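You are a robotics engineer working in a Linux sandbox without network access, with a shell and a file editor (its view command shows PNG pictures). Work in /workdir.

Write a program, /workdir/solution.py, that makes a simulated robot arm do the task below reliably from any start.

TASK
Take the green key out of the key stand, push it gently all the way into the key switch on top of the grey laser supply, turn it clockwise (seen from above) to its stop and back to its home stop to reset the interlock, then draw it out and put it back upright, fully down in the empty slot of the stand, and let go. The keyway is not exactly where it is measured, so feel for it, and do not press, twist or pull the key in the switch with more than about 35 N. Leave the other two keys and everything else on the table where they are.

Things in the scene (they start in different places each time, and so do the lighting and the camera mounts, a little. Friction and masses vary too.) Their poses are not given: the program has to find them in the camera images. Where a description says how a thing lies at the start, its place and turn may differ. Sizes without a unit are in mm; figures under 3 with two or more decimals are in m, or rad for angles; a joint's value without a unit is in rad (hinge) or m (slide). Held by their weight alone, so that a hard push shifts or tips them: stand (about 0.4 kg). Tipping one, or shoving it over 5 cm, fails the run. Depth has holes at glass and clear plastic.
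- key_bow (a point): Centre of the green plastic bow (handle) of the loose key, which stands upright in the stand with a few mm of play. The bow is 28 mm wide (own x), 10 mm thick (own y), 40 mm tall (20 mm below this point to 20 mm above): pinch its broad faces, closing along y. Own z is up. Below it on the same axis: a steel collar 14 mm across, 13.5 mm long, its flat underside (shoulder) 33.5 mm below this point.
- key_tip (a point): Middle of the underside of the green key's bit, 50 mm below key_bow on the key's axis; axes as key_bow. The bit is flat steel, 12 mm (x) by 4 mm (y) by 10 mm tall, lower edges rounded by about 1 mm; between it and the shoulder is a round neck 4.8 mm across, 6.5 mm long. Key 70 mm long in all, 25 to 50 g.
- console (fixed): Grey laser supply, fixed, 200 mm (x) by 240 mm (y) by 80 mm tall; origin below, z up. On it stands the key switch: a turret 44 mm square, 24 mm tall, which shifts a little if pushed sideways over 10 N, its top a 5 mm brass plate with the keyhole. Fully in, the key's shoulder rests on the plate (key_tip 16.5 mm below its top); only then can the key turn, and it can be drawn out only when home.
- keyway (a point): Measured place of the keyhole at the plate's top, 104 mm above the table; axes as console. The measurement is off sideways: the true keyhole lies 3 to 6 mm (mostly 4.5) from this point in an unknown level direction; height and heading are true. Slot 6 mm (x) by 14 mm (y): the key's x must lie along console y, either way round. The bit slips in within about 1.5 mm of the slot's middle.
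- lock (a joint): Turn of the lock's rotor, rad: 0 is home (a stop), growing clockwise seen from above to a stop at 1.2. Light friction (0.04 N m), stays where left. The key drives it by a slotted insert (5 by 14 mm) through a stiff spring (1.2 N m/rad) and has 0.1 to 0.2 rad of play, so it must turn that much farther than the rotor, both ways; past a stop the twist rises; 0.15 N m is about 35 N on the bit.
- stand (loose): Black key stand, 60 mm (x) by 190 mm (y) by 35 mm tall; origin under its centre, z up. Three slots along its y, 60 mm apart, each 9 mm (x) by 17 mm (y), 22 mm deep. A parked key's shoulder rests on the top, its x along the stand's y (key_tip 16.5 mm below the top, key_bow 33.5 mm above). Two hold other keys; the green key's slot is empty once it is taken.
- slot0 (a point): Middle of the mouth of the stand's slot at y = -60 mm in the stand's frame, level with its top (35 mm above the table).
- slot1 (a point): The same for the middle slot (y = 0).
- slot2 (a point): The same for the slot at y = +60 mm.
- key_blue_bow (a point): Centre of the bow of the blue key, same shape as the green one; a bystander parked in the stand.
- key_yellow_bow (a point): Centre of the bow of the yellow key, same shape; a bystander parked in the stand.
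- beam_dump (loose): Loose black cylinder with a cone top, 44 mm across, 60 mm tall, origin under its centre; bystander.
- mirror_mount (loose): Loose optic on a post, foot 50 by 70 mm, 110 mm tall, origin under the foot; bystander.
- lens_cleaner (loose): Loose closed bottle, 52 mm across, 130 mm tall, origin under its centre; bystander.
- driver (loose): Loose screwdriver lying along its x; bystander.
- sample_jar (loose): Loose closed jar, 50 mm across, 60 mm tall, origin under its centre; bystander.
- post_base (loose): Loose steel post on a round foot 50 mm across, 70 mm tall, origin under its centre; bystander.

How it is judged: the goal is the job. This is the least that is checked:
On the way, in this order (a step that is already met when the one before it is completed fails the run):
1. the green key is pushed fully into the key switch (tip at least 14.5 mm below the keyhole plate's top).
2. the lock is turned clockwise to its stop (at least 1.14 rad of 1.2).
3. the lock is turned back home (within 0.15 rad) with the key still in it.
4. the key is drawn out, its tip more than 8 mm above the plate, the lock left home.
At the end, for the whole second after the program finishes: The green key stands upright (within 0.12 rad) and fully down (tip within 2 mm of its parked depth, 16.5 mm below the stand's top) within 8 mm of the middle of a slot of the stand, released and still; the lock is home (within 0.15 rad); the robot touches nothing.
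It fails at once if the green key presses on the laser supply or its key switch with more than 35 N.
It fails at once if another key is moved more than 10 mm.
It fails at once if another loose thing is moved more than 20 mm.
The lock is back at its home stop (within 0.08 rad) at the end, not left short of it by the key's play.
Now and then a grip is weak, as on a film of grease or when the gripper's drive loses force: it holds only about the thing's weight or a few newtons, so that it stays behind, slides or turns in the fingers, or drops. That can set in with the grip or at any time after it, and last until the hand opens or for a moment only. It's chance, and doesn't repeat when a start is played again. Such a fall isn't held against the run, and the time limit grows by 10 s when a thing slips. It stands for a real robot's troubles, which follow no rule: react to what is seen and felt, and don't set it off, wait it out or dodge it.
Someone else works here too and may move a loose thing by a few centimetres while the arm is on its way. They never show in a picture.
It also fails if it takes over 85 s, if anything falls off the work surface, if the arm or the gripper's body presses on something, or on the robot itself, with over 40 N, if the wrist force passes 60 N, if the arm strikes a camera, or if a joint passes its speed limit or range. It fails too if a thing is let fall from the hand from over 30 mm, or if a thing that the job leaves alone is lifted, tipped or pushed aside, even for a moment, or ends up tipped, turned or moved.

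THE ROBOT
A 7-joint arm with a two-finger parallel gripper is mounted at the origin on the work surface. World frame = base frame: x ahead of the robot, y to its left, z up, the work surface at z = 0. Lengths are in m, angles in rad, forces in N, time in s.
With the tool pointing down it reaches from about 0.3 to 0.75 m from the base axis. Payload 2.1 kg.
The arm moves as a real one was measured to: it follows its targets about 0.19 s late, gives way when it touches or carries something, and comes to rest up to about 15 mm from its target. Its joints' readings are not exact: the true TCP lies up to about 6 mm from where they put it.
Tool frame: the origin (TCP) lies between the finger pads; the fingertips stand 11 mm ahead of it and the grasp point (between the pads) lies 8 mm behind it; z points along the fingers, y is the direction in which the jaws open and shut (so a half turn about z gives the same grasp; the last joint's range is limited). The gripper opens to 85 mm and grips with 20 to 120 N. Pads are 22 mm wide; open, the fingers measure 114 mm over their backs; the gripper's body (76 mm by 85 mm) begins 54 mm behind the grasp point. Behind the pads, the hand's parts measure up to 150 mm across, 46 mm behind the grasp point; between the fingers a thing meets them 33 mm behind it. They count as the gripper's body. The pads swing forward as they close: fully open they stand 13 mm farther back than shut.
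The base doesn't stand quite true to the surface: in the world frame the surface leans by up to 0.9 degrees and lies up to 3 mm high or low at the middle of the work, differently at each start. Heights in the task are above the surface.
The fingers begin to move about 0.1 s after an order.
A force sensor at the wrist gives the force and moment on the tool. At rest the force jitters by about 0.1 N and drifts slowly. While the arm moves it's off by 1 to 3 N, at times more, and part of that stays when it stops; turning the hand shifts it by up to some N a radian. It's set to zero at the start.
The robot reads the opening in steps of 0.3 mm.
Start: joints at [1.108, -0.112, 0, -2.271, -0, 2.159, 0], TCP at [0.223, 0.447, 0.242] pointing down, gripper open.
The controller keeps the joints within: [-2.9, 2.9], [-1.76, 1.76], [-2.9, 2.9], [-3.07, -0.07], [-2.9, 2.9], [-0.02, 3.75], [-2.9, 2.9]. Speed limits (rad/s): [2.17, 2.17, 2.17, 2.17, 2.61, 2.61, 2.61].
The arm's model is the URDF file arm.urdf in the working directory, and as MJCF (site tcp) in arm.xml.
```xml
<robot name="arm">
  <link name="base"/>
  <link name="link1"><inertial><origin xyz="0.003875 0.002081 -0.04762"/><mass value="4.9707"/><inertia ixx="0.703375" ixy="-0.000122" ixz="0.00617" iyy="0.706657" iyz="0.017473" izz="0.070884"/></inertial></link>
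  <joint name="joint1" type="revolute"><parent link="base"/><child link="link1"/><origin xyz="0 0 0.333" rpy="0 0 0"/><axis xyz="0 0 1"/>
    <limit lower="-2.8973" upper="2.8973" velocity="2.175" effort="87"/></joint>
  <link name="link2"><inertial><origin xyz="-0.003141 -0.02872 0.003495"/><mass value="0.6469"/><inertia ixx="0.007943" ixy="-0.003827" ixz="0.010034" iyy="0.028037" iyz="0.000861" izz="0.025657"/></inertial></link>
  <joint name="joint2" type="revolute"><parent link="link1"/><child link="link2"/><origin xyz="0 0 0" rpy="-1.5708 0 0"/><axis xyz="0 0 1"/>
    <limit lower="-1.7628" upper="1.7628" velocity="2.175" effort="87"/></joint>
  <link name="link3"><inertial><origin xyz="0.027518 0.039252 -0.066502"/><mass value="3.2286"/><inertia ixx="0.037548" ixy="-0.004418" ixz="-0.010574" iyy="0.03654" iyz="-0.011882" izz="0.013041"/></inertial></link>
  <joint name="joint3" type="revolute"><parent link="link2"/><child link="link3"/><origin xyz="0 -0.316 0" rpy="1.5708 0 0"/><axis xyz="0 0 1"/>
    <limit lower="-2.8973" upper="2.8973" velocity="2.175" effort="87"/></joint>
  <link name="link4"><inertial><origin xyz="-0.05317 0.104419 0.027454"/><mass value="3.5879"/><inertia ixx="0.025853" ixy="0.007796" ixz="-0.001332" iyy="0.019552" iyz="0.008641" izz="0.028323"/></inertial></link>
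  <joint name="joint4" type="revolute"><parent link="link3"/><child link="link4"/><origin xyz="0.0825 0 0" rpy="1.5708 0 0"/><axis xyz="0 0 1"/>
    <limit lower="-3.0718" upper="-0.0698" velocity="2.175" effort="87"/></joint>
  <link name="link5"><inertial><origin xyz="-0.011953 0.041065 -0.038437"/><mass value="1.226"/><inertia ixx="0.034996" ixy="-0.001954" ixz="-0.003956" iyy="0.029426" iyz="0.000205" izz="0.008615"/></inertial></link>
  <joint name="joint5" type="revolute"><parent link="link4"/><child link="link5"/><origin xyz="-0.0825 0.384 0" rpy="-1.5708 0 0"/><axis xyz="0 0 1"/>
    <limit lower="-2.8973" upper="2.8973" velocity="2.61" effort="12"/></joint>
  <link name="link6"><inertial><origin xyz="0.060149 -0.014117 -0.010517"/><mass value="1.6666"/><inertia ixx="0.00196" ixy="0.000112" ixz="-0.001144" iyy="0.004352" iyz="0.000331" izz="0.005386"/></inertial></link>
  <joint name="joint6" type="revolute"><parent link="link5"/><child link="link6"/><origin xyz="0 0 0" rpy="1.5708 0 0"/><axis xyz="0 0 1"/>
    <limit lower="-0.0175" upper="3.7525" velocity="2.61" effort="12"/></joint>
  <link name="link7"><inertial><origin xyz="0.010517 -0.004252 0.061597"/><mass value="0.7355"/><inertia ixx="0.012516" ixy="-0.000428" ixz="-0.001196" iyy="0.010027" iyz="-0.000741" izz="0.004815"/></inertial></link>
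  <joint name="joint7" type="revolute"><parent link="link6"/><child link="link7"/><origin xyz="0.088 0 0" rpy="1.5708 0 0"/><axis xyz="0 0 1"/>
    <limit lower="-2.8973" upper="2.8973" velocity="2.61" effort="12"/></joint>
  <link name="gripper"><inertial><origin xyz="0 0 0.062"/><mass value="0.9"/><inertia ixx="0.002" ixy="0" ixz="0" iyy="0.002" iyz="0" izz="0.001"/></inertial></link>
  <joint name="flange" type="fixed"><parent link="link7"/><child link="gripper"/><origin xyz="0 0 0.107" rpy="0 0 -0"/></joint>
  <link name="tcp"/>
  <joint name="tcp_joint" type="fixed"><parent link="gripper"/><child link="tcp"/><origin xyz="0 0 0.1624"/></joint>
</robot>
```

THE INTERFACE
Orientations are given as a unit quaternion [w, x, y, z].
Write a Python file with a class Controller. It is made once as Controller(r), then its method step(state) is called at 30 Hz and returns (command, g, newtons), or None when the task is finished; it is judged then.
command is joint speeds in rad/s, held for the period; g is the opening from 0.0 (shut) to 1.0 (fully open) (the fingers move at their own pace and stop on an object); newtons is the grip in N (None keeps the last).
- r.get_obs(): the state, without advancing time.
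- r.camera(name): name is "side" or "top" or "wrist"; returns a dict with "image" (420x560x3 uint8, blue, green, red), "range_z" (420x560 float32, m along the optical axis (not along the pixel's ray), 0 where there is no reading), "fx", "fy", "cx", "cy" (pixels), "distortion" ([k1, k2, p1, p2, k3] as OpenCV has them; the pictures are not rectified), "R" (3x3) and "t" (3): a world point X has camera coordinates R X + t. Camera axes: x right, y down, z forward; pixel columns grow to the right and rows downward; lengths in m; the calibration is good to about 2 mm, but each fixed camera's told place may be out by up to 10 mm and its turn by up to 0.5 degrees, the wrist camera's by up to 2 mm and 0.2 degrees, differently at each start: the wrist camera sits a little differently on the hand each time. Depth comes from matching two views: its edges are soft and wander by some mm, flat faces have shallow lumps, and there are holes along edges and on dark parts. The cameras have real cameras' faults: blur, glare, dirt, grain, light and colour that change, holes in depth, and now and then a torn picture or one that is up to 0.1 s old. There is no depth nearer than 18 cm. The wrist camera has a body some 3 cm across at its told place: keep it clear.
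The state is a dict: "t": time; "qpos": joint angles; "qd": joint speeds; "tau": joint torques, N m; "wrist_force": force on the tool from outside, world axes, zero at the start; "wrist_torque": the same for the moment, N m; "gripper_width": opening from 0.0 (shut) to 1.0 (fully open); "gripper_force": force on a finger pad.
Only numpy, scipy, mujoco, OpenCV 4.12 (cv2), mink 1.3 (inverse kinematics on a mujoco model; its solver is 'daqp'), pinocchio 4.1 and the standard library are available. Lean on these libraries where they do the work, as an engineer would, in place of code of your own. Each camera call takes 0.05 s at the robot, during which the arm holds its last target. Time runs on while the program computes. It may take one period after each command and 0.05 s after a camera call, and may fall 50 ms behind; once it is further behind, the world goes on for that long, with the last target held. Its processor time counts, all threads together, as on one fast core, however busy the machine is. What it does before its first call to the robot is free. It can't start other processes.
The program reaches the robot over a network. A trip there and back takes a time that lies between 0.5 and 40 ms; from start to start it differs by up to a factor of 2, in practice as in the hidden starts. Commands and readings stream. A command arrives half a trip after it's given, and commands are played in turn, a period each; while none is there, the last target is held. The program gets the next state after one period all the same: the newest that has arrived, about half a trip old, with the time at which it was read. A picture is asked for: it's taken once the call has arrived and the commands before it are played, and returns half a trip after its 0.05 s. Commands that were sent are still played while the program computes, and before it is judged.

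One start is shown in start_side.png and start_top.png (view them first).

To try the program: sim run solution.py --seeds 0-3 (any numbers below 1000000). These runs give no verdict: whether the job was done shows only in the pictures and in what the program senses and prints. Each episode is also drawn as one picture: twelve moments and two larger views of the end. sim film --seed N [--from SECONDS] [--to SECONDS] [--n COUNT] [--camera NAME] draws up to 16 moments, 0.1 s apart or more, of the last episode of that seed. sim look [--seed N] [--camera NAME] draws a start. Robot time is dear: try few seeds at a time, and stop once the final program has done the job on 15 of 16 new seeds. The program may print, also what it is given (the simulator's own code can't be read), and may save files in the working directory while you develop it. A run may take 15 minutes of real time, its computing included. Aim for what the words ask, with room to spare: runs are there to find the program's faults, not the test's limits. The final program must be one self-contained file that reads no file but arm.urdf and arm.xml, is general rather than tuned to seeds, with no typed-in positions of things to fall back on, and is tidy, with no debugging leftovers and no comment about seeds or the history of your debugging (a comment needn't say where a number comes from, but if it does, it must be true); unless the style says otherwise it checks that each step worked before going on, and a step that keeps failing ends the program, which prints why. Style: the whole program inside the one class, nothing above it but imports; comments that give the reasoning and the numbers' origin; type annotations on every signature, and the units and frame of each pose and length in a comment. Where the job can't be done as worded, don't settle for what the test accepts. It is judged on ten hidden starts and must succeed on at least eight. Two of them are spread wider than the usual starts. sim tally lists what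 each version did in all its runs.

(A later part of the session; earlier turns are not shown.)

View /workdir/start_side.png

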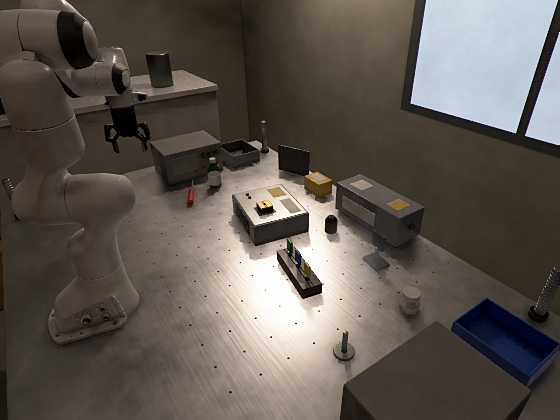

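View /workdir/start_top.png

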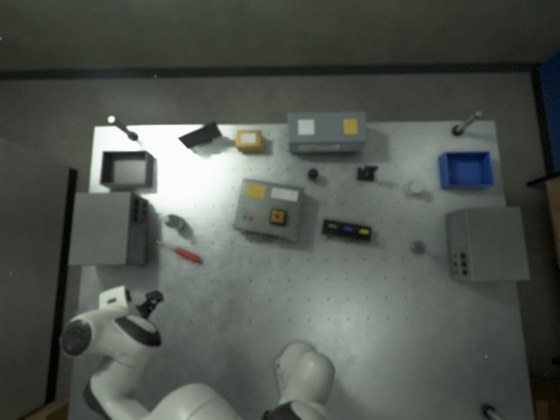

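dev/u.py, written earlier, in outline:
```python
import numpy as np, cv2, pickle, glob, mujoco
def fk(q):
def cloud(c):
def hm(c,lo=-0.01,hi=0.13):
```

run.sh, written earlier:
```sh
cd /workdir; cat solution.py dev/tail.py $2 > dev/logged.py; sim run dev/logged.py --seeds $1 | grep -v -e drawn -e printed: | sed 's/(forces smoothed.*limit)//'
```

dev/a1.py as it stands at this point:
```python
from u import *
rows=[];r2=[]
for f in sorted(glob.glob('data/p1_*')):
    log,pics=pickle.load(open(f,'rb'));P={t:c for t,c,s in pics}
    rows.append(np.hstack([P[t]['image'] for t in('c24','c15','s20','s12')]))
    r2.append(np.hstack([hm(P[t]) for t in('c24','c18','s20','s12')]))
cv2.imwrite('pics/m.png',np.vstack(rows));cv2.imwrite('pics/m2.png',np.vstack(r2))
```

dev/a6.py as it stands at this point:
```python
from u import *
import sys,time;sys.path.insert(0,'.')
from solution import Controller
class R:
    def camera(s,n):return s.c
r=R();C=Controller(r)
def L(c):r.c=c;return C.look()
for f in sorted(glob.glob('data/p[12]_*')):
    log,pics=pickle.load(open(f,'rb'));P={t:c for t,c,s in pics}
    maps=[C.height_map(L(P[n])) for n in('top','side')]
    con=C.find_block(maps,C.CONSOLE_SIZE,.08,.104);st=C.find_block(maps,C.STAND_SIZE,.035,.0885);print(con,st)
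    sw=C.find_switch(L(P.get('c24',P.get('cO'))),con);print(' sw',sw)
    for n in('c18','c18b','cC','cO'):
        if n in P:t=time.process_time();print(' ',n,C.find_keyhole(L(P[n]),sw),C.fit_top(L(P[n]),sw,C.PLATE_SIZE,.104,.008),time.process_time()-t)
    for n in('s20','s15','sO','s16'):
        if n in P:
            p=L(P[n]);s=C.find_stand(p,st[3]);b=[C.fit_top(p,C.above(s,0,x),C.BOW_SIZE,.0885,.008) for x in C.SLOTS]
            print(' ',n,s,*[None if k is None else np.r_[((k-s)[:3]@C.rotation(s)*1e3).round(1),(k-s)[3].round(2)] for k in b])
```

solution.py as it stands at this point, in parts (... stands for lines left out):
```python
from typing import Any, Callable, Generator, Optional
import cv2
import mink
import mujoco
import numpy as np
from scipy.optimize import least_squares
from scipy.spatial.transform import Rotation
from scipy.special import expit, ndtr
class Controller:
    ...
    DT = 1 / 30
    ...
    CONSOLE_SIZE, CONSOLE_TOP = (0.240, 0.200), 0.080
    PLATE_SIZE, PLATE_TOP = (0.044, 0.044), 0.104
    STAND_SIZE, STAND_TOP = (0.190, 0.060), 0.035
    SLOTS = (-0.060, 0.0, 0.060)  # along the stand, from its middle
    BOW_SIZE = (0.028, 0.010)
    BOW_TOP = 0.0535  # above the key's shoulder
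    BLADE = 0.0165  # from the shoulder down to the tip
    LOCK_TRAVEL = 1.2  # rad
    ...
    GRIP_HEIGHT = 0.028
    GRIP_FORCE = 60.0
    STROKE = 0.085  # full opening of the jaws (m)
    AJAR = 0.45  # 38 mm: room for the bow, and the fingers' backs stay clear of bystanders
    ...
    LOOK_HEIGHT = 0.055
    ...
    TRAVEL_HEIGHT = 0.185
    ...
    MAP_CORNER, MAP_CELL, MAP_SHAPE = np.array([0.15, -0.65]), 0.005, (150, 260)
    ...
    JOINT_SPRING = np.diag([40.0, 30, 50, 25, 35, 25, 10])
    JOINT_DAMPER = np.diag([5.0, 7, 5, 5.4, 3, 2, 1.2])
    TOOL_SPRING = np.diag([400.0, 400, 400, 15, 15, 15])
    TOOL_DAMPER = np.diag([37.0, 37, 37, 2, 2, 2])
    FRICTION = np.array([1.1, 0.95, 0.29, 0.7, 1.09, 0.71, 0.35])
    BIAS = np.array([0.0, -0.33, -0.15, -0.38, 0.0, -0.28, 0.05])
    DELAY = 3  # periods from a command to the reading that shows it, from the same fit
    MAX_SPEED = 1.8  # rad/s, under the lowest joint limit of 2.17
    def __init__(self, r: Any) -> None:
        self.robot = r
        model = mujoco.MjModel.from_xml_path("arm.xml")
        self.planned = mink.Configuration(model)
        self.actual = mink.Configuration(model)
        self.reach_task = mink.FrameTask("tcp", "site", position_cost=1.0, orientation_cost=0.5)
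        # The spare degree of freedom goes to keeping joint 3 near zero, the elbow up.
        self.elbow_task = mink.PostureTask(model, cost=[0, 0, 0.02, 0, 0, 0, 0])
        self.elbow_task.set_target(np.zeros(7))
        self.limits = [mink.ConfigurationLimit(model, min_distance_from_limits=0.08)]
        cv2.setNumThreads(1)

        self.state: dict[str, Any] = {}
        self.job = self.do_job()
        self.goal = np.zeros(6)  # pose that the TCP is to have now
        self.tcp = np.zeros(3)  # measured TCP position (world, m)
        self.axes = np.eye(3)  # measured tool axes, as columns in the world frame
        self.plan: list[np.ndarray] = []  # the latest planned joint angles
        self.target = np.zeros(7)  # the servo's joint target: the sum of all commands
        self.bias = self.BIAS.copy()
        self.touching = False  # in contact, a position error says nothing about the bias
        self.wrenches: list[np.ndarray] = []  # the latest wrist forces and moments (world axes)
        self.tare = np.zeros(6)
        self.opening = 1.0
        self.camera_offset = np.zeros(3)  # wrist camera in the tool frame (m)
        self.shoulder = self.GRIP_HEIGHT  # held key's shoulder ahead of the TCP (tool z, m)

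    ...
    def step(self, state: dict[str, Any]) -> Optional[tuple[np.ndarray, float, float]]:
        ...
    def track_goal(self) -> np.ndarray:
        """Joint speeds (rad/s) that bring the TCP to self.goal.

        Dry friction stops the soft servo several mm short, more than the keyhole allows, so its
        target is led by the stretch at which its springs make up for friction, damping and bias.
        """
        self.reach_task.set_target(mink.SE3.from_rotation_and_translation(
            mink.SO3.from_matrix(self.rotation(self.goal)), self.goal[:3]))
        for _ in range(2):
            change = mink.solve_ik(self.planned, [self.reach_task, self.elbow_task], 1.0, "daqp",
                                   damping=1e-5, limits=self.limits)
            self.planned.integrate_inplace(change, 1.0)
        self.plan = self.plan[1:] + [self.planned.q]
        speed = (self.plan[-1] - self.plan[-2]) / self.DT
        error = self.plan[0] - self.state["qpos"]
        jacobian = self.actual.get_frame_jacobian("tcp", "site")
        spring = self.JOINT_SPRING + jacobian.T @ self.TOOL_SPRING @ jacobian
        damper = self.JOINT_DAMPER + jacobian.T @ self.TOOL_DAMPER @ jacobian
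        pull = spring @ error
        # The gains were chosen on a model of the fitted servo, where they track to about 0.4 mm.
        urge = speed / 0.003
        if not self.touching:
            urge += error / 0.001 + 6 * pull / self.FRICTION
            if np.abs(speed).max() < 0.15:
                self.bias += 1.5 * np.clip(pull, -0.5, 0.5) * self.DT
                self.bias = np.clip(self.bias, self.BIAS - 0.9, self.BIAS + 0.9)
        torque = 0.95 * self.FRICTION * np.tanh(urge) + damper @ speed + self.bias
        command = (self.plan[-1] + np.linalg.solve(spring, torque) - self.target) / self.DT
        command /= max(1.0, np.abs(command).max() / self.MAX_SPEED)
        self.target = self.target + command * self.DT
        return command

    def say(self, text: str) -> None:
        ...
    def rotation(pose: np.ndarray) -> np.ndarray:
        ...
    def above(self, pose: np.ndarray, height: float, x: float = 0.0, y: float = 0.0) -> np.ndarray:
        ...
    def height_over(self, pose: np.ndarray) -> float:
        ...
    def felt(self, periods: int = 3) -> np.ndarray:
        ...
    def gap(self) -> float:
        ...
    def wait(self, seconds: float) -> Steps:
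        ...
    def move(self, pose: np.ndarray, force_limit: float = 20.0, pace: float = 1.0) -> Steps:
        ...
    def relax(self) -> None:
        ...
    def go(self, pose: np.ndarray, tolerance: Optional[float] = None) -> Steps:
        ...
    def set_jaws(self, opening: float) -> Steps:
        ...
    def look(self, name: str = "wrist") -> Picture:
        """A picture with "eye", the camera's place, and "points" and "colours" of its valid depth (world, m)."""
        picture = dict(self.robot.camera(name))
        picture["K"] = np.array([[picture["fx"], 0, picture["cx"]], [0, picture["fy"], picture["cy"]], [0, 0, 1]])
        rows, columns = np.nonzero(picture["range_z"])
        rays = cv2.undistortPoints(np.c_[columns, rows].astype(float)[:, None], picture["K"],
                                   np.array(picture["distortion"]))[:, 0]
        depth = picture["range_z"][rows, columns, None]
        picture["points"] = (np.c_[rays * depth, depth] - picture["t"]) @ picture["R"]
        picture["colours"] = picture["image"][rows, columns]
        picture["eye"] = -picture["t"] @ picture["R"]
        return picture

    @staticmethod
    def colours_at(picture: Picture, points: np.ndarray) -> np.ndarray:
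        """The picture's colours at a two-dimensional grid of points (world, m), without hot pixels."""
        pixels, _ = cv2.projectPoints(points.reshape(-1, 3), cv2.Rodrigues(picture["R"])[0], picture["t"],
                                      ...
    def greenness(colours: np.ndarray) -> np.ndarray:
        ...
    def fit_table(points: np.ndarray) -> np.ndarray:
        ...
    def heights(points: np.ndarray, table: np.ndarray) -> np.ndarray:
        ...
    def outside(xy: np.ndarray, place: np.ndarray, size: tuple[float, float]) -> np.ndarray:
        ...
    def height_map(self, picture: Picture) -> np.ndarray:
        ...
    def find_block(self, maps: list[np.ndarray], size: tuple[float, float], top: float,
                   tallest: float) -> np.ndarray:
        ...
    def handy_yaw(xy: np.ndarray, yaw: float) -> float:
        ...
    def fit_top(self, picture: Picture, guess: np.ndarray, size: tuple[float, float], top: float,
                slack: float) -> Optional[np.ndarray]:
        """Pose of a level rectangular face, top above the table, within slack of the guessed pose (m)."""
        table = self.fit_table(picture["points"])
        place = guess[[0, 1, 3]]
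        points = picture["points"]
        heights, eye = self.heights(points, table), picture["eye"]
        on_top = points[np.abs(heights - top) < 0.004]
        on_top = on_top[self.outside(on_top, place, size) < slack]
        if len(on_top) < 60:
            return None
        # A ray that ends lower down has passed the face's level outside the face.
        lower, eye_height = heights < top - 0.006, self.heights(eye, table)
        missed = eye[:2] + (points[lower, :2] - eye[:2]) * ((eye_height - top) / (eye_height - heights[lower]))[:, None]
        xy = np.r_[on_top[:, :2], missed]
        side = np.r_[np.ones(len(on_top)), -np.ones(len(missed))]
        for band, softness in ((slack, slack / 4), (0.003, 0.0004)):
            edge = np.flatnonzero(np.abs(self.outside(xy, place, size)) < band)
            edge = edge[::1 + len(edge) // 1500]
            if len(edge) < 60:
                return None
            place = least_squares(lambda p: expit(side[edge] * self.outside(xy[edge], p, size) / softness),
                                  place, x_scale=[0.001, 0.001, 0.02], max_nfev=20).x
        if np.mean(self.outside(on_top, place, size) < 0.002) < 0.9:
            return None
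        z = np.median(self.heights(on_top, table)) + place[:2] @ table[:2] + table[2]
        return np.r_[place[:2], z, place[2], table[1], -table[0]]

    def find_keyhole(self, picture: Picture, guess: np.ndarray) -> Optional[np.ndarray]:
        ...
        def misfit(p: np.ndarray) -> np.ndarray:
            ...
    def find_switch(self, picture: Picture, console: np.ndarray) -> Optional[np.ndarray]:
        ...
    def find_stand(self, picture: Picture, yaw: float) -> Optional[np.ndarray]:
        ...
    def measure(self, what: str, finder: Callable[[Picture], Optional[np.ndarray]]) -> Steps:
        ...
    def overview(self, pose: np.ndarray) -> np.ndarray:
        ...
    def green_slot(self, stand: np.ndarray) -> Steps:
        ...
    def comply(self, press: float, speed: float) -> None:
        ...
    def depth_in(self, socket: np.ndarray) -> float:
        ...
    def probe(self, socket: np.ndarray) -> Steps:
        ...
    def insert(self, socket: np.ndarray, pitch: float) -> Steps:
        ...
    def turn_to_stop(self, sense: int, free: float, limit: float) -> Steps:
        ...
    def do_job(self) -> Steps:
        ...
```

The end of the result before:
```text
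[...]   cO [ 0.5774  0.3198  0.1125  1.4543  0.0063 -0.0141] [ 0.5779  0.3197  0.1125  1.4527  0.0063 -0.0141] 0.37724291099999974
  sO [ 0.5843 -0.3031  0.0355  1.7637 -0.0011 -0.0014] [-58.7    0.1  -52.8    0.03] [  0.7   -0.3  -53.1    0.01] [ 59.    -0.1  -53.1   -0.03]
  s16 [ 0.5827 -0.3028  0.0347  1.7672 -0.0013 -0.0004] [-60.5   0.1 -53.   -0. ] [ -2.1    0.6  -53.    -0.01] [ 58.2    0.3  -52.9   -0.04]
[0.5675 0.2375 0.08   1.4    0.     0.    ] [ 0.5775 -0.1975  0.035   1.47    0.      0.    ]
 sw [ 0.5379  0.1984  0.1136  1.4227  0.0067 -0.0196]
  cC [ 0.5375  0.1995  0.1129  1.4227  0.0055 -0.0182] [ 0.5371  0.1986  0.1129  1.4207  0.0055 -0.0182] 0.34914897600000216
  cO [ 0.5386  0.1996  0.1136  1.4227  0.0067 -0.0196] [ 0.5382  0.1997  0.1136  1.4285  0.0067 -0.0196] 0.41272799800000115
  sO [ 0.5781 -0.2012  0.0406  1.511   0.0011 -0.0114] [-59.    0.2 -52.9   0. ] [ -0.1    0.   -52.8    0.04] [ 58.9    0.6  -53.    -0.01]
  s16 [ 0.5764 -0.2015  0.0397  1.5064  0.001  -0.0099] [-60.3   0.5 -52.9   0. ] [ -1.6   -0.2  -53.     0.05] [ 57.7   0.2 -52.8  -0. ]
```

```bash
cd /workdir; python - <<'E'
s=open('solution.py').read()
s=s.replace('''        rows, columns = np.nonzero(picture["range_z"])
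        rays = cv2.undistortPoints(np.c_[columns, rows].astype(float)[:, None], picture["K"],
                                   np.array(picture["distortion"]))[:, 0]
        depth = picture["range_z"][rows, columns, None]
        picture["points"] = (np.c_[rays * depth, depth] - picture["t"]) @ picture["R"]
        picture["colours"] = picture["image"][rows, columns]
        picture["eye"] = -picture["t"] @ picture["R"]
''','''        depth = picture["range_z"]
        if name not in self.rays:
            pixels = np.indices(depth.shape, dtype=float)[::-1].reshape(2, -1).T
            ideal = cv2.undistortPoints(pixels[:, None].copy(), picture["K"], np.array(picture["distortion"]))
            self.rays[name] = np.c_[ideal[:, 0], np.ones(depth.size)]
        valid = np.flatnonzero(depth)
        picture["eye"] = -picture["t"] @ picture["R"]
        picture["points"] = (self.rays[name][valid] * depth.reshape(-1, 1)[valid]) @ picture["R"] + picture["eye"]
        picture["colours"] = picture["image"].reshape(-1, 3)[valid]
''')
s=s.replace('''        self.camera_offset = np.zeros(3) ''','''        self.rays: dict[str, np.ndarray] = {}  # each pixel's ray at unit depth (camera frame)
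        self.camera_offset = np.zeros(3) ''')
s=s.replace("heights < top - 0.006, self","heights < top - 0.004, self").replace("(eye_height - top) /","(eye_height - top + 0.002) /")
open('solution.py','w').write(s)
E
python dev/a6.py | tail -24; bash dev/run.sh 0-3
```

```text
  c18 [ 0.4577  0.0485  0.1051  1.3428 -0.0822  0.0083] [ 0.4577  0.0485  0.1051  1.282  -0.0822  0.0083] 0.29671838699999986
  c18b [ 0.4554  0.0477  0.1052  1.3428 -0.0823  0.0083] [ 0.4554  0.0477  0.1052  1.3609 -0.0823  0.0083] 0.31351000299999976
  s20 [ 0.643  -0.1607  0.0362  1.6671 -0.0881 -0.0031] [-77.9   -3.4  -51.7   -0.09] None None
  s15 [ 0.6399 -0.1625  0.0347  1.6819 -0.0897 -0.0116] [-78.    -4.2  -51.8   -0.07] None None
[0.6775 0.1725 0.08   1.26   0.     0.    ] [ 0.5975 -0.2375  0.035   1.54    0.      0.    ]
 sw [ 0.6481  0.1286  0.1126  1.2842 -0.0861  0.0119]
  c18 [ 0.6453  0.1306  0.1108  1.2842 -0.084   0.0043] [ 0.6453  0.1306  0.1108  1.2513 -0.084   0.0043] 0.34472427300000064
  c18b [ 0.6441  0.1315  0.1108  1.2842 -0.084   0.0043] [ 0.6441  0.1315  0.1108  1.2039 -0.084   0.0043] 0.3271042839999998
  s20 [ 0.61   -0.2152  0.0393  1.5307 -0.0907 -0.0017] [-71.5   1.5 -51.8   0.1] None None
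  s15 [ 0.6096 -0.2172  0.0381  1.5703 -0.0917 -0.0078] [-78.2   -2.2  -51.8    0.04] None None
[0.6075 0.1125 0.08   1.61   0.     0.    ] [ 0.5175 -0.1875  0.035   1.68    0.      0.    ]
 sw [ 0.5995  0.0698  0.1073  1.6306 -0.0934 -0.0328]
  c18 [ 0.5967  0.0708  0.1053  1.6306 -0.0914 -0.0414] [ 0.5967  0.0708  0.1053  1.6092 -0.0914 -0.0414] 0.32778038399999954
  c18b [ 0.5961  0.0678  0.1055  1.6306 -0.0913 -0.0412] [ 0.5961  0.0678  0.1055  1.5165 -0.0913 -0.0412] 0.33008034300000055
  s20 [ 0.5345 -0.1597  0.0339  1.7579 -0.095  -0.0356] [-71.8   -2.4  -51.6   -0.08] [-18.9    2.3  -52.1   -0.22] None
  s15 [ 0.5352 -0.1611  0.0331  1.7008 -0.0941 -0.0386] [-71.6   -1.5  -51.7   -0.07] None None
[0.5125 0.3575 0.08   1.82   0.     0.    ] [ 0.5675 -0.2725  0.035   1.26    0.      0.    ]
 sw [ 0.5252  0.2982  0.108   1.8566 -0.0931 -0.0192]
  c18 [ 0.5242  0.298   0.1063  1.8566 -0.0881 -0.0262] [ 0.5242  0.298   0.1063  1.8699 -0.0881 -0.0262] 0.3070281080000008
  c18b [ 0.5236  0.2973  0.1063  1.8566 -0.0883 -0.0263] [ 0.5236  0.2973  0.1063  1.9318 -0.0883 -0.0263] 0.30441910300000075
  s20 [ 0.6022 -0.2673  0.0383  1.3052 -0.0976  0.0392] [-73.6   -4.9  -51.8   -0.04] None None
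  s15 [ 0.5971 -0.2693  0.0371  1.297  -0.1007  0.031 ] [-72.9   -3.4  -51.7    0.37] None None
[0.6225 0.2775 0.08   1.47   0.     0.    ] [ 0.6025 -0.2475  0.035   1.89    0.      0.    ]
 sw None
seed 0: ran (39.82 s, 0.95 s of it while the program computed)
  peaks : {'wrist_N': 16.73, 'joint_speed': 0.52}
      7.3 s: green [-0.31  0.28 -0.48]
      9.0 s: bow [  0.2  -1.3 -52.3] -0.002
     11.6 s: gap 9.2 59.6 [-0.13  0.2   1.99  0.09 -0.03 -0.  ]
     18.2 s: probe 0 0 True depth 16.9 off [-0.1  0.6 15.7] F [-0.95 -0.8   5.03 -0.23  0.25  0.01]
     22.3 s: stop at -0.276
     26.6 s: stop at 0.250
     36.1 s: probe 0 0 True depth 17.8 off [-0.7  1.1 16.6] F [-1.14  0.55  4.73  0.11  0.28  0.01]
     38.5 s: bow [ -1.    0.5 -52.4] -0.024
    log 2175276296
seed 1: ran (41.45 s, 0.95 s of it while the program computed)
  peaks : {'wrist_N': 9.4, 'joint_speed': 0.69}
      7.9 s: green [-0.76 -0.19  0.39]
      9.6 s: bow [ -0.2  -0.6 -53.1] -0.012
     12.2 s: gap 9.2 59.5 [ 0.16  0.5  -0.08  0.03 -0.01  0.  ]
     20.5 s: probe 0 0 True depth 16.9 off [-1.2 -0.5 16.5] F [-1.42 -1.52  5.11 -0.49  0.48  0.01]
     24.1 s: stop at -0.208
     27.9 s: stop at 0.204
     37.7 s: probe 0 0 True depth 17.1 off [ 0.5  1.  16.8] F [-1.27  0.8   4.58  0.16  0.4  -0.  ]
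     40.1 s: bow [  1.3   2.5 -53. ] -0.030
    log 2175276477
seed 2: ran (38.22 s, 1.02 s of it while the program computed)
  peaks : {'wrist_N': 16.52, 'joint_speed': 0.6}
      7.0 s: green [-0.46 -0.3   0.23]
      8.5 s: bow [  0.4   0.4 -52.8] 0.017
     11.1 s: gap 9.2 59.5 [-0.22 -0.28 -0.05 -0.03  0.02  0.01]
     17.4 s: probe 0 0 True depth 17.1 off [ 0.   0.3 17.2] F [-0.79 -0.33  4.08 -0.07  0.23 -0.  ]
     21.3 s: stop at -0.240
     25.4 s: stop at 0.240
     34.5 s: probe 0 0 True depth 17.4 off [-0.3  0.6 17.5] F [-1.52 -0.21  4.42  0.07  0.4  -0.  ]
     36.9 s: bow [ -1.4   0.6 -52.9] 0.010
    log 2175276376
seed 3: ran (38.63 s, 1.0 s of it while the program computed)
  peaks : {'wrist_N': 10.92, 'joint_speed': 0.61}
      7.0 s: green [-0.42 -0.63  0.33]
      9.1 s: bow [  0.4   0.2 -52.8] -0.050
     11.7 s: gap 9.2 59.4 [-0.1  -0.08  0.43  0.   -0.02  0.  ]
     17.9 s: probe 0 0 True depth 16.8 off [-0.6 -0.  16.4] F [-0.73 -1.15  4.27 -0.4   0.24  0.01]
     21.6 s: stop at -0.224
     25.7 s: stop at 0.234
     34.5 s: probe 0 0 True depth 17.3 off [-0.3  0.5 16.8] F [-0.78  0.61  4.87  0.08  0.26 -0.01]
     37.3 s: bow [ -0.6   0.5 -52.9] -0.013
    log 2175276227
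4 run
Traceback (most recent call last):
  File "/workdir/dev/a6.py", line 14, in <module>
    if n in P:t=time.process_time();print(' ',n,C.find_keyhole(L(P[n]),sw),C.fit_top(L(P[n]),sw,C.PLATE_SIZE,.104,.008),time.process_time()-t)
                                                ~~~~~~~~~~~~~~^^^^^^^^^^^^
  File "/workdir/solution.py", line 337, in find_keyhole
    plate = self.fit_top(picture, guess, self.PLATE_SIZE, self.PLATE_TOP, 0.008)
  File "/workdir/solution.py", line 311, in fit_top
    place = guess[[0, 1, 3]]
            ~~~~~^^^^^^^^^^^
TypeError: 'NoneType' object is not subscriptable
```

```bash
cd /workdir; sed -i 's/def L(c):r.c=c;return C.look()/def L(c,n="wrist"):r.c=c;return C.look(n)/; s/L(P\[n\])) for n in(.top/L(P[n],n)) for n in('"'"'top/' dev/a6.py
cat > dev/pl.py <<'E'
from u import *
import sys
log,pics=pickle.load(open(f'data/r_{sys.argv[1]}.pkl','rb'))
a,b=map(float,sys.argv[2:4]) if len(sys.argv)>2 else (0,999)
log=[l for l in log if a<=l[0]['t']<=b];t=np.array([l[0]['t'] for l in log]);g=np.array([l[1] for l in log]);p=np.array([l[2] for l in log]);W=np.array([l[4] for l in log])
yaw=np.unwrap([np.arctan2(l[3][1,0],l[3][0,0]) for l in log]);gd=g[np.maximum(np.arange(len(t))-3,0)]
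tilt=np.array([[l[3][1,2],-l[3][0,2]] for l in log])-gd[:,4:]
plot(t,[('z',np.c_[g[:,2],p[:,2]]*1e3),('err mm',(p-gd[:,:3])*1e3,-3,3),('tilt mrad',tilt*1e3,-15,15),('F',W[:,:3],-12,12),('Mz',W[:,5],-.15,.15),('yaw',np.c_[g[:,3],yaw]),('gap,force/4',[[l[0]['gripper_width']*85,l[0]['gripper_force']/4] for l in log],0,24)],H=200)
ims=[]
for fn,n,c,s,g in pics:
    if n=='wrist' and a<=s['t']<=b:
        im=cv2.resize(c['image'][180:330,250:350],None,fx=2.6,fy=2.6);im=(255*(im/max(np.percentile(im,99),1)).clip(0,1)**.7).astype('u1');cv2.putText(im,f"{s['t']:.1f} {fn}",(2,14),0,.5,(0,255,255));ims.append(im)
ims=ims[:28]
while len(ims)%7:ims.append(ims[0]*0)
cv2.imwrite('pics/m2.png',np.vstack([np.hstack(ims[i:i+7]) for i in range(0,len(ims),7)]))
E
python dev/pl.py 2175276296 8 41; ls -t pics | head
```

View /workdir/pics/m.png

View /workdir/pics/m2.png

View /workdir/pics/film_10_0.png

```text
m2.png
m.png
film_16_3.png
film_16_2.png
film_16_1.png
film_16_0.png
film_12_7.png
film_12_6.png
film_12_5.png
film_12_4.png
```

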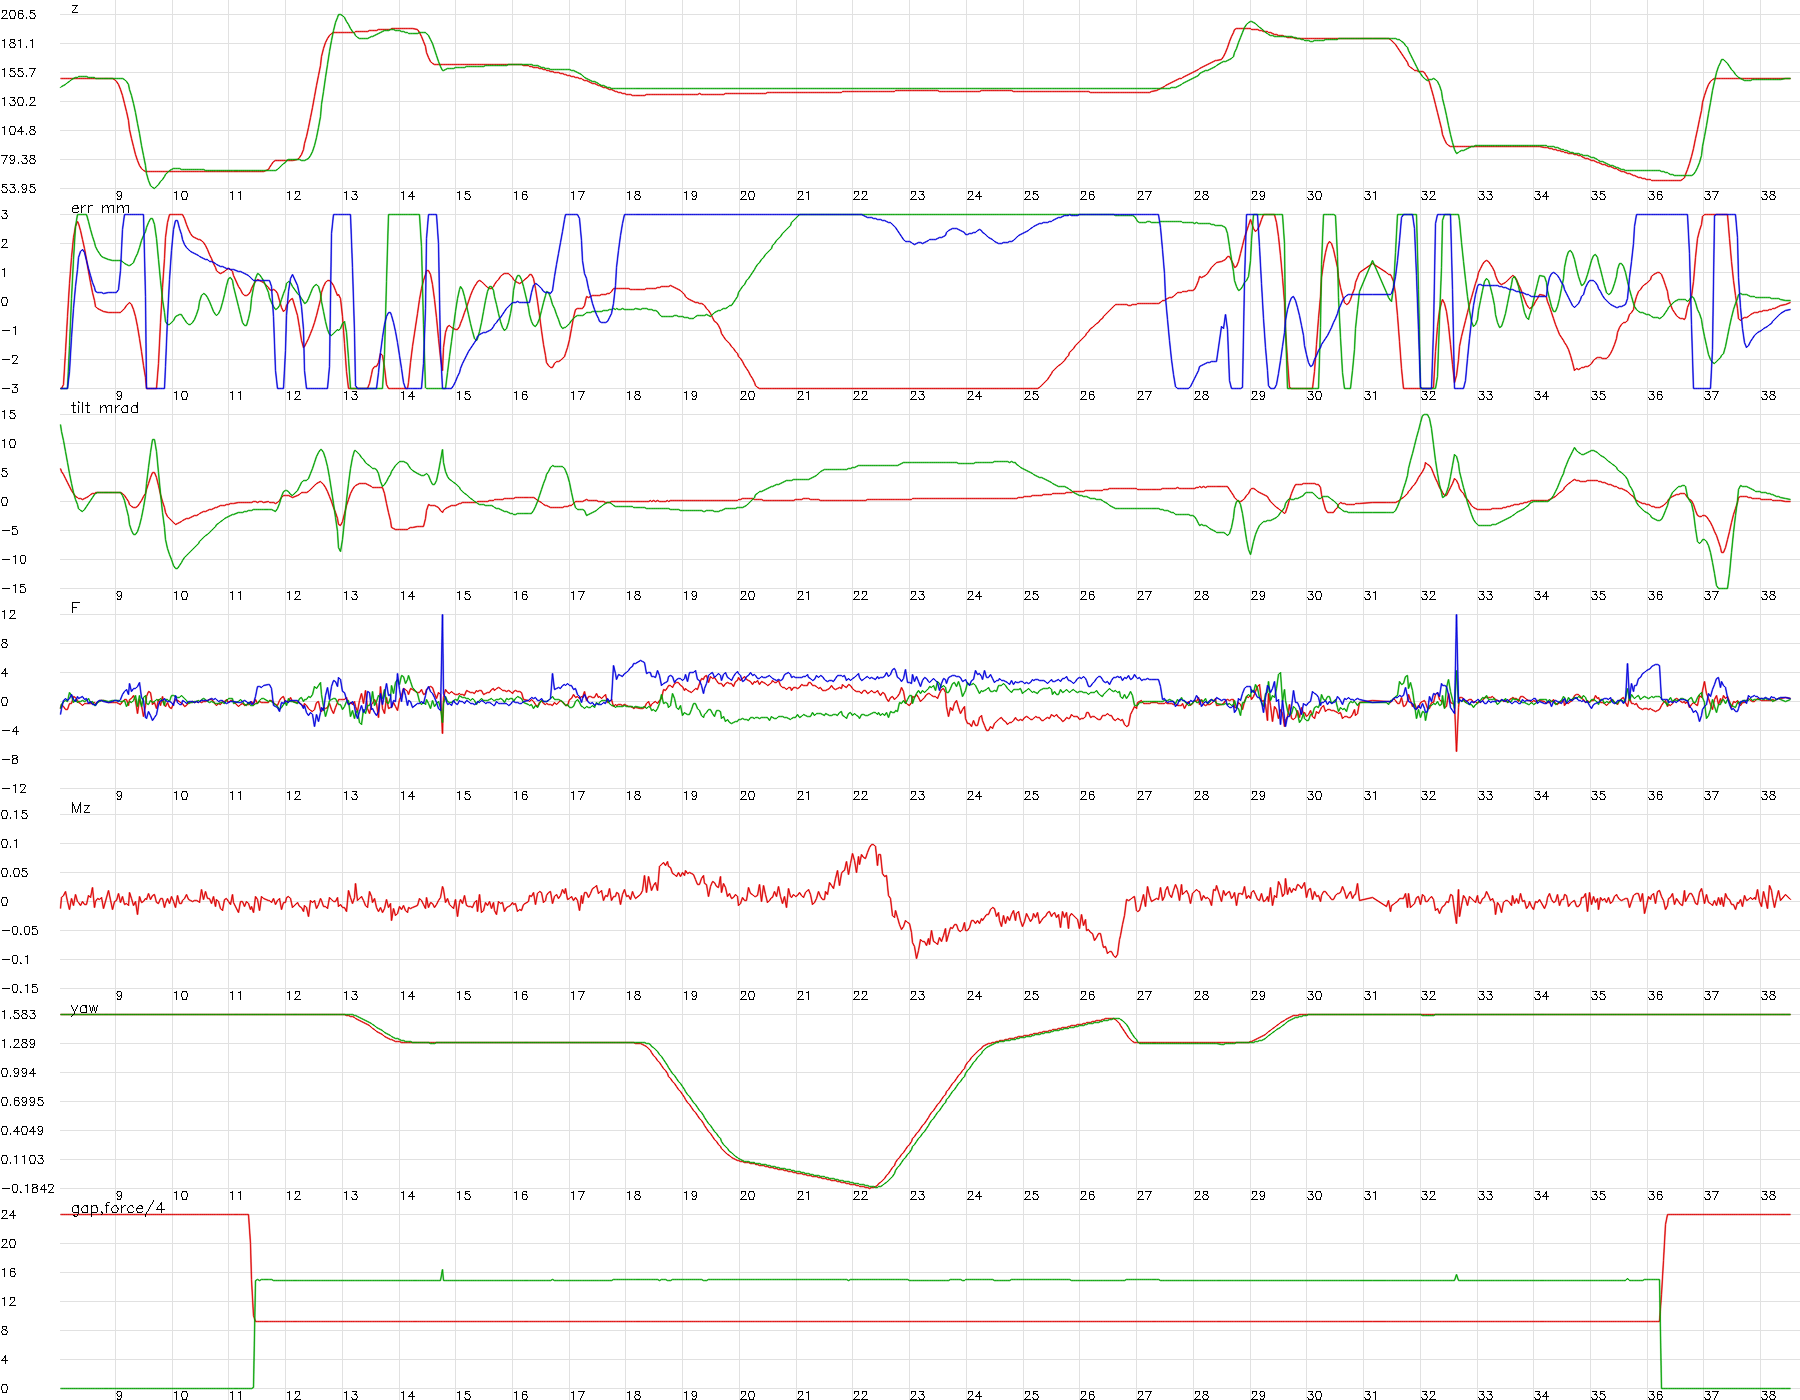

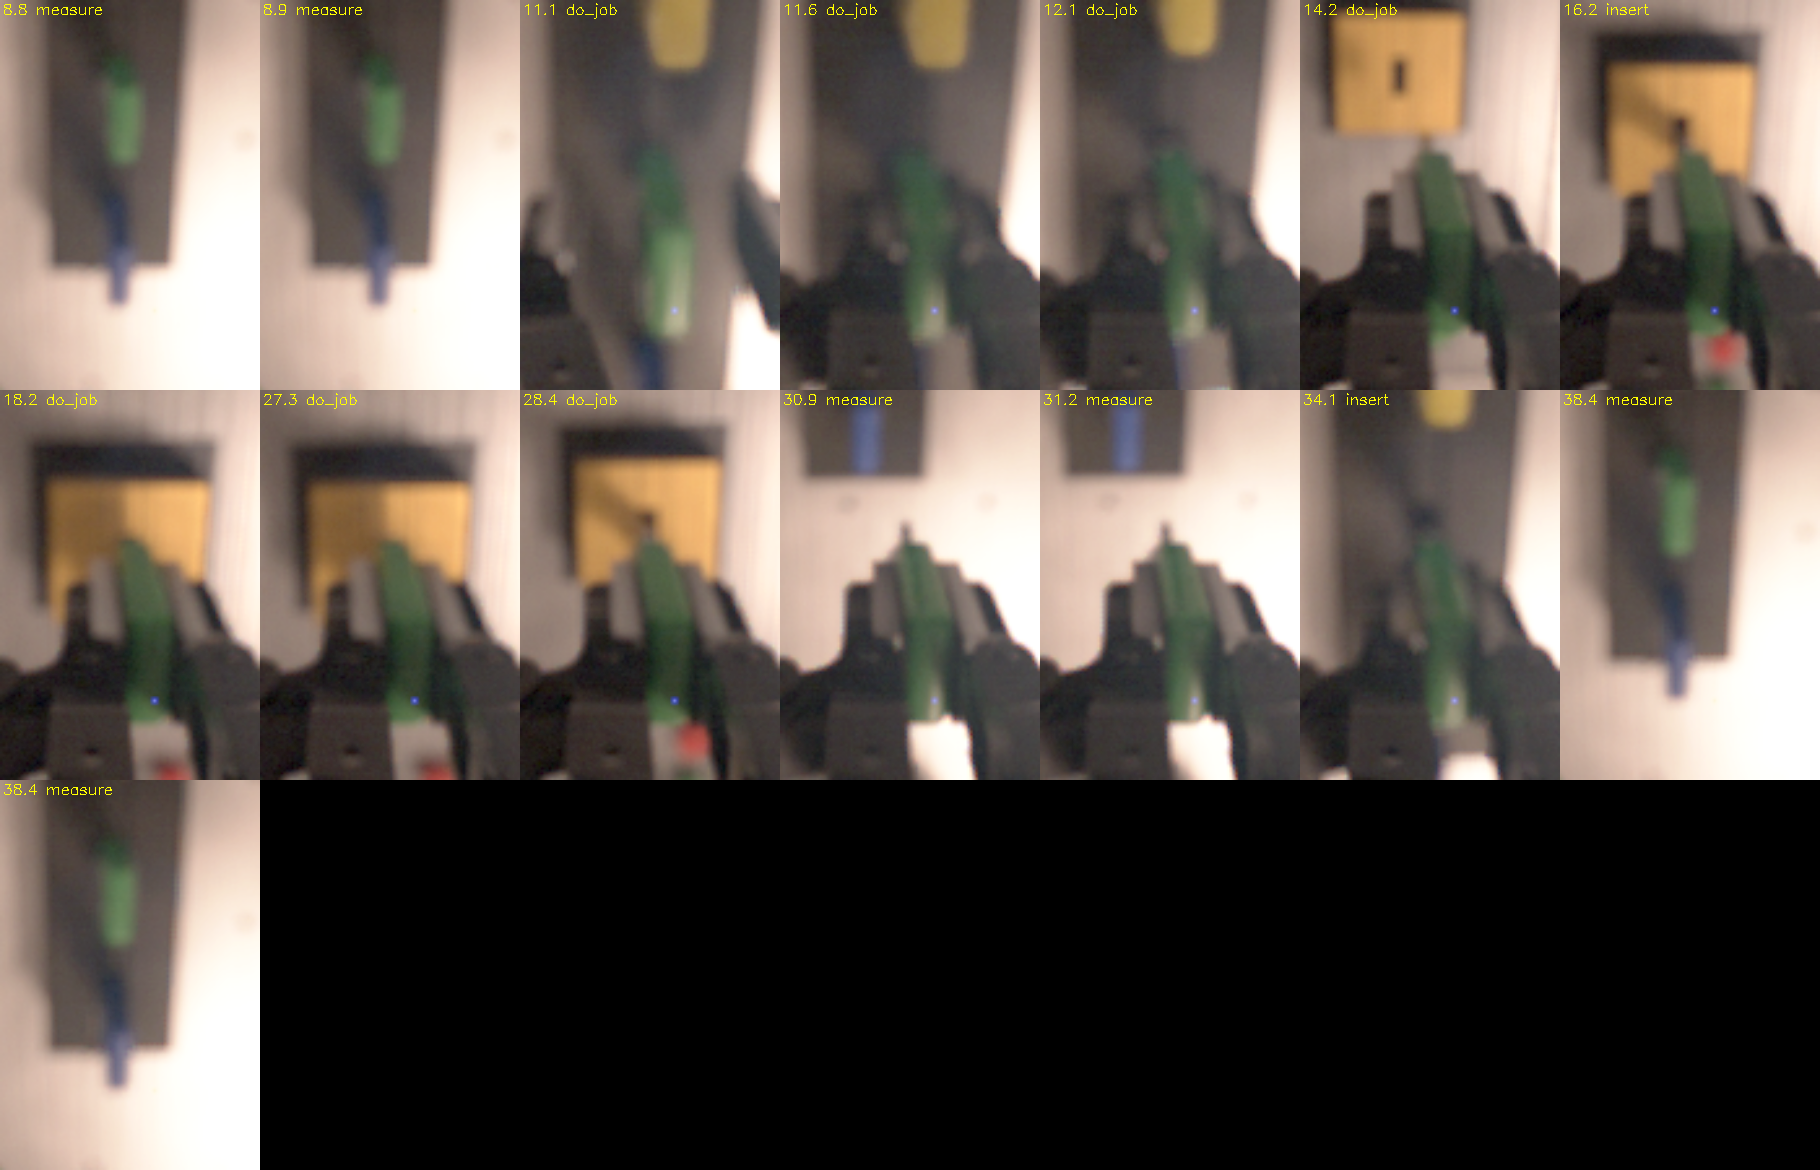

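```text
The path /workdir/pics/film_10_0.png does not exist. Please provide a valid path.
```

```bash
cd /workdir; python - <<'E'
s=open('solution.py').read()
s=s.replace('''        error = self.plan[0] - self.state["qpos"]
''','''        acceleration = (self.plan[-1] - 2 * self.plan[-2] + self.plan[-3]) / self.DT ** 2
        error = self.plan[0] - self.state["qpos"]
''')
s=s.replace("urge += error / 0.001 + 6 * pull / self.FRICTION","urge += error * self.P[0] + self.P[1] * pull / self.FRICTION").replace("self.bias += 1.5 *","self.bias += self.P[2] *")
s=s.replace("torque = 0.95 * self.FRICTION * np.tanh(urge) + damper @ speed + self.bias","torque = (self.P[3] * self.FRICTION * np.tanh(urge) + damper @ speed + self.bias\n                  + self.actual.get_inertia_matrix() @ acceleration)")
open('solution.py','w').write(s)
E
cat > dev/t1.py <<'E'
_C=Controller
class Controller(_C):
    P=(1000,6,1.5,.95)
    def do_job(s):
        A=np.array([.65,.9,.9,.95,.9,.95,.9]);B=np.array([.6,.7,.7,.8,.8,.9,.9])
        hi=np.array([.55,-.05,.27,1.57,0,0]);lo=np.array([.58,-.15,.2,1.57,0,0])
        yield from s.go(lo)
        for P in [(1000,6,1.5,.95),(1000,6,1.5,A),(1000,6,1.5,B),(500,2,1.5,A),(500,2,1.5,B),(500,2,3,B),(500,0,1.5,A),(200,1,2.5,A),(0,3,2,A),(200,1,2.5,.95)]:
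            s.P=P
            yield from s.go(hi)
            yield from s.go(lo+[0.002,-.003,.07,0,0,0]);yield from s.wait(.5)
            yield from s.go(lo);E=[];G=[]
            for i in range(90):
                if i>=45:s.goal[2]-=.012/30*min(1,(i-44)/4)
                G.append(s.goal[:3].copy());E.append((s.tcp-G[max(i-3,0)])*1e3);yield
            E=np.array(E);print(P,'over',E[:20,2].min().round(1),*[abs(E[a:b]).max(0).round(1) for a,b in((12,24),(24,45),(45,60),(60,90))])
E
bash dev/run.sh 8-9 dev/t1.py | tee /tmp/o; python dev/pl.py $(grep log /tmp/o | head -1 | awk '{print $2}') 2 45 2>/dev/null
```

View /workdir/pics/m.png

```text
seed 8: ran (59.77 s)
  peaks : {'wrist_N': 2.51, 'joint_speed': 0.6}
    (1000, 6, 1.5, 0.95) over -4.3 [1.4 1.2 0.5] [1.4 1.  0.5] [1.  0.8 1. ] [0.7 0.5 1.1]
    (1000, 6, 1.5, array([0.65, 0.9 , 0.9 , 0.95, 0.9 , 0.95, 0.9 ])) over -4.3 [1.4 1.2 0.4] [1.5 0.7 0.4] [1.  0.5 0.9] [1.  0.1 0.9]
    (1000, 6, 1.5, array([0.6, 0.7, 0.7, 0.8, 0.8, 0.9, 0.9])) over -3.5 [2.  0.6 0.1] [1.9 0.3 0.1] [1.2 0.8 1.5] [0.9 0.8 1.5]
    (500, 2, 1.5, array([0.65, 0.9 , 0.9 , 0.95, 0.9 , 0.95, 0.9 ])) over -4.6 [1.4 1.3 0.2] [1.4 0.7 0.2] [0.8 0.3 0.6] [0.8 0.2 0.6]
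    (500, 2, 1.5, array([0.6, 0.7, 0.7, 0.8, 0.8, 0.9, 0.9])) over -3.0 [2.1 0.6 0.1] [2.1 0.6 0.4] [1.4 0.4 1.2] [1.3 0.3 1.1]
    (500, 2, 3, array([0.6, 0.7, 0.7, 0.8, 0.8, 0.9, 0.9])) over -2.2 [3.6 0.8 0.9] [1.9 0.4 1.2] [1.5 0.5 0.5] [1.5 0.5 0.4]
    (500, 0, 1.5, array([0.65, 0.9 , 0.9 , 0.95, 0.9 , 0.95, 0.9 ])) over -4.5 [1.5 1.4 0.5] [1.4 0.9 0.5] [1.  0.5 1.5] [0.1 0.5 1.5]
    (200, 1, 2.5, array([0.65, 0.9 , 0.9 , 0.95, 0.9 , 0.95, 0.9 ])) over -3.7 [2.8 1.  0.2] [2.2 0.7 0.9] [1.5 0.6 0.6] [1.5 0.6 0.3]
    (0, 3, 2, array([0.65, 0.9 , 0.9 , 0.95, 0.9 , 0.95, 0.9 ])) over -3.5 [2.9 0.9 0.8] [2.8 0.9 0.8] [1.7 0.5 1.4] [1.7 0.5 1.4]
    (200, 1, 2.5, 0.95) over -4.0 [2.9 0.9 0.3] [2.3 0.6 0.7] [1.7 0.4 0.7] [1.7 0.4 0.5]
    log 2178423019
seed 9: ran (59.77 s)
  peaks : {'wrist_N': 2.54, 'joint_speed': 0.6}
    (1000, 6, 1.5, 0.95) over -4.3 [1.4 1.4 0.5] [1.3 1.3 0.5] [1.  0.9 1. ] [0.7 0.6 1.1]
    (1000, 6, 1.5, array([0.65, 0.9 , 0.9 , 0.95, 0.9 , 0.95, 0.9 ])) over -4.3 [1.7 0.1 0.4] [1.7 0.1 0.4] [1.2 0.7 0.9] [0.8 0.7 0.9]
    (1000, 6, 1.5, array([0.6, 0.7, 0.7, 0.8, 0.8, 0.9, 0.9])) over -3.5 [1.6 1.  0.1] [1.6 1.  0.1] [1.  0.3 1.5] [1.1 0.4 1.5]
    (500, 2, 1.5, array([0.65, 0.9 , 0.9 , 0.95, 0.9 , 0.95, 0.9 ])) over -4.5 [1.6 0.  0.2] [1.6 0.2 0.2] [0.9 0.5 0.6] [0.7 0.6 0.6]
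    (500, 2, 1.5, array([0.6, 0.7, 0.7, 0.8, 0.8, 0.9, 0.9])) over -3.0 [2.  0.7 0.1] [2.  0.7 0.4] [1.3 0.5 1.2] [1.3 0.4 1.1]
    (500, 2, 3, array([0.6, 0.7, 0.7, 0.8, 0.8, 0.9, 0.9])) over -2.2 [3.7 0.9 0.9] [1.8 0.8 1.2] [1.6 0.4 0.5] [1.6 0.4 0.4]
    (500, 0, 1.5, array([0.65, 0.9 , 0.9 , 0.95, 0.9 , 0.95, 0.9 ])) over -4.5 [1.  1.  0.5] [0.9 1.1 0.5] [0.7 1.  1.6] [0.3 0.6 1.5]
    (200, 1, 2.5, array([0.65, 0.9 , 0.9 , 0.95, 0.9 , 0.95, 0.9 ])) over -3.7 [2.8 1.2 0.2] [2.1 1.  0.9] [1.6 0.6 0.6] [1.6 0.4 0.3]
    (0, 3, 2, array([0.65, 0.9 , 0.9 , 0.95, 0.9 , 0.95, 0.9 ])) over -3.5 [2.8 0.6 0.8] [2.8 0.6 0.8] [1.7 0.5 1.4] [1.7 0.6 1.4]
    (200, 1, 2.5, 0.95) over -4.0 [2.9 0.6 0.3] [2.3 0.6 0.6] [1.6 0.5 0.7] [1.6 0.4 0.5]
    log 2178423065
2 run
```

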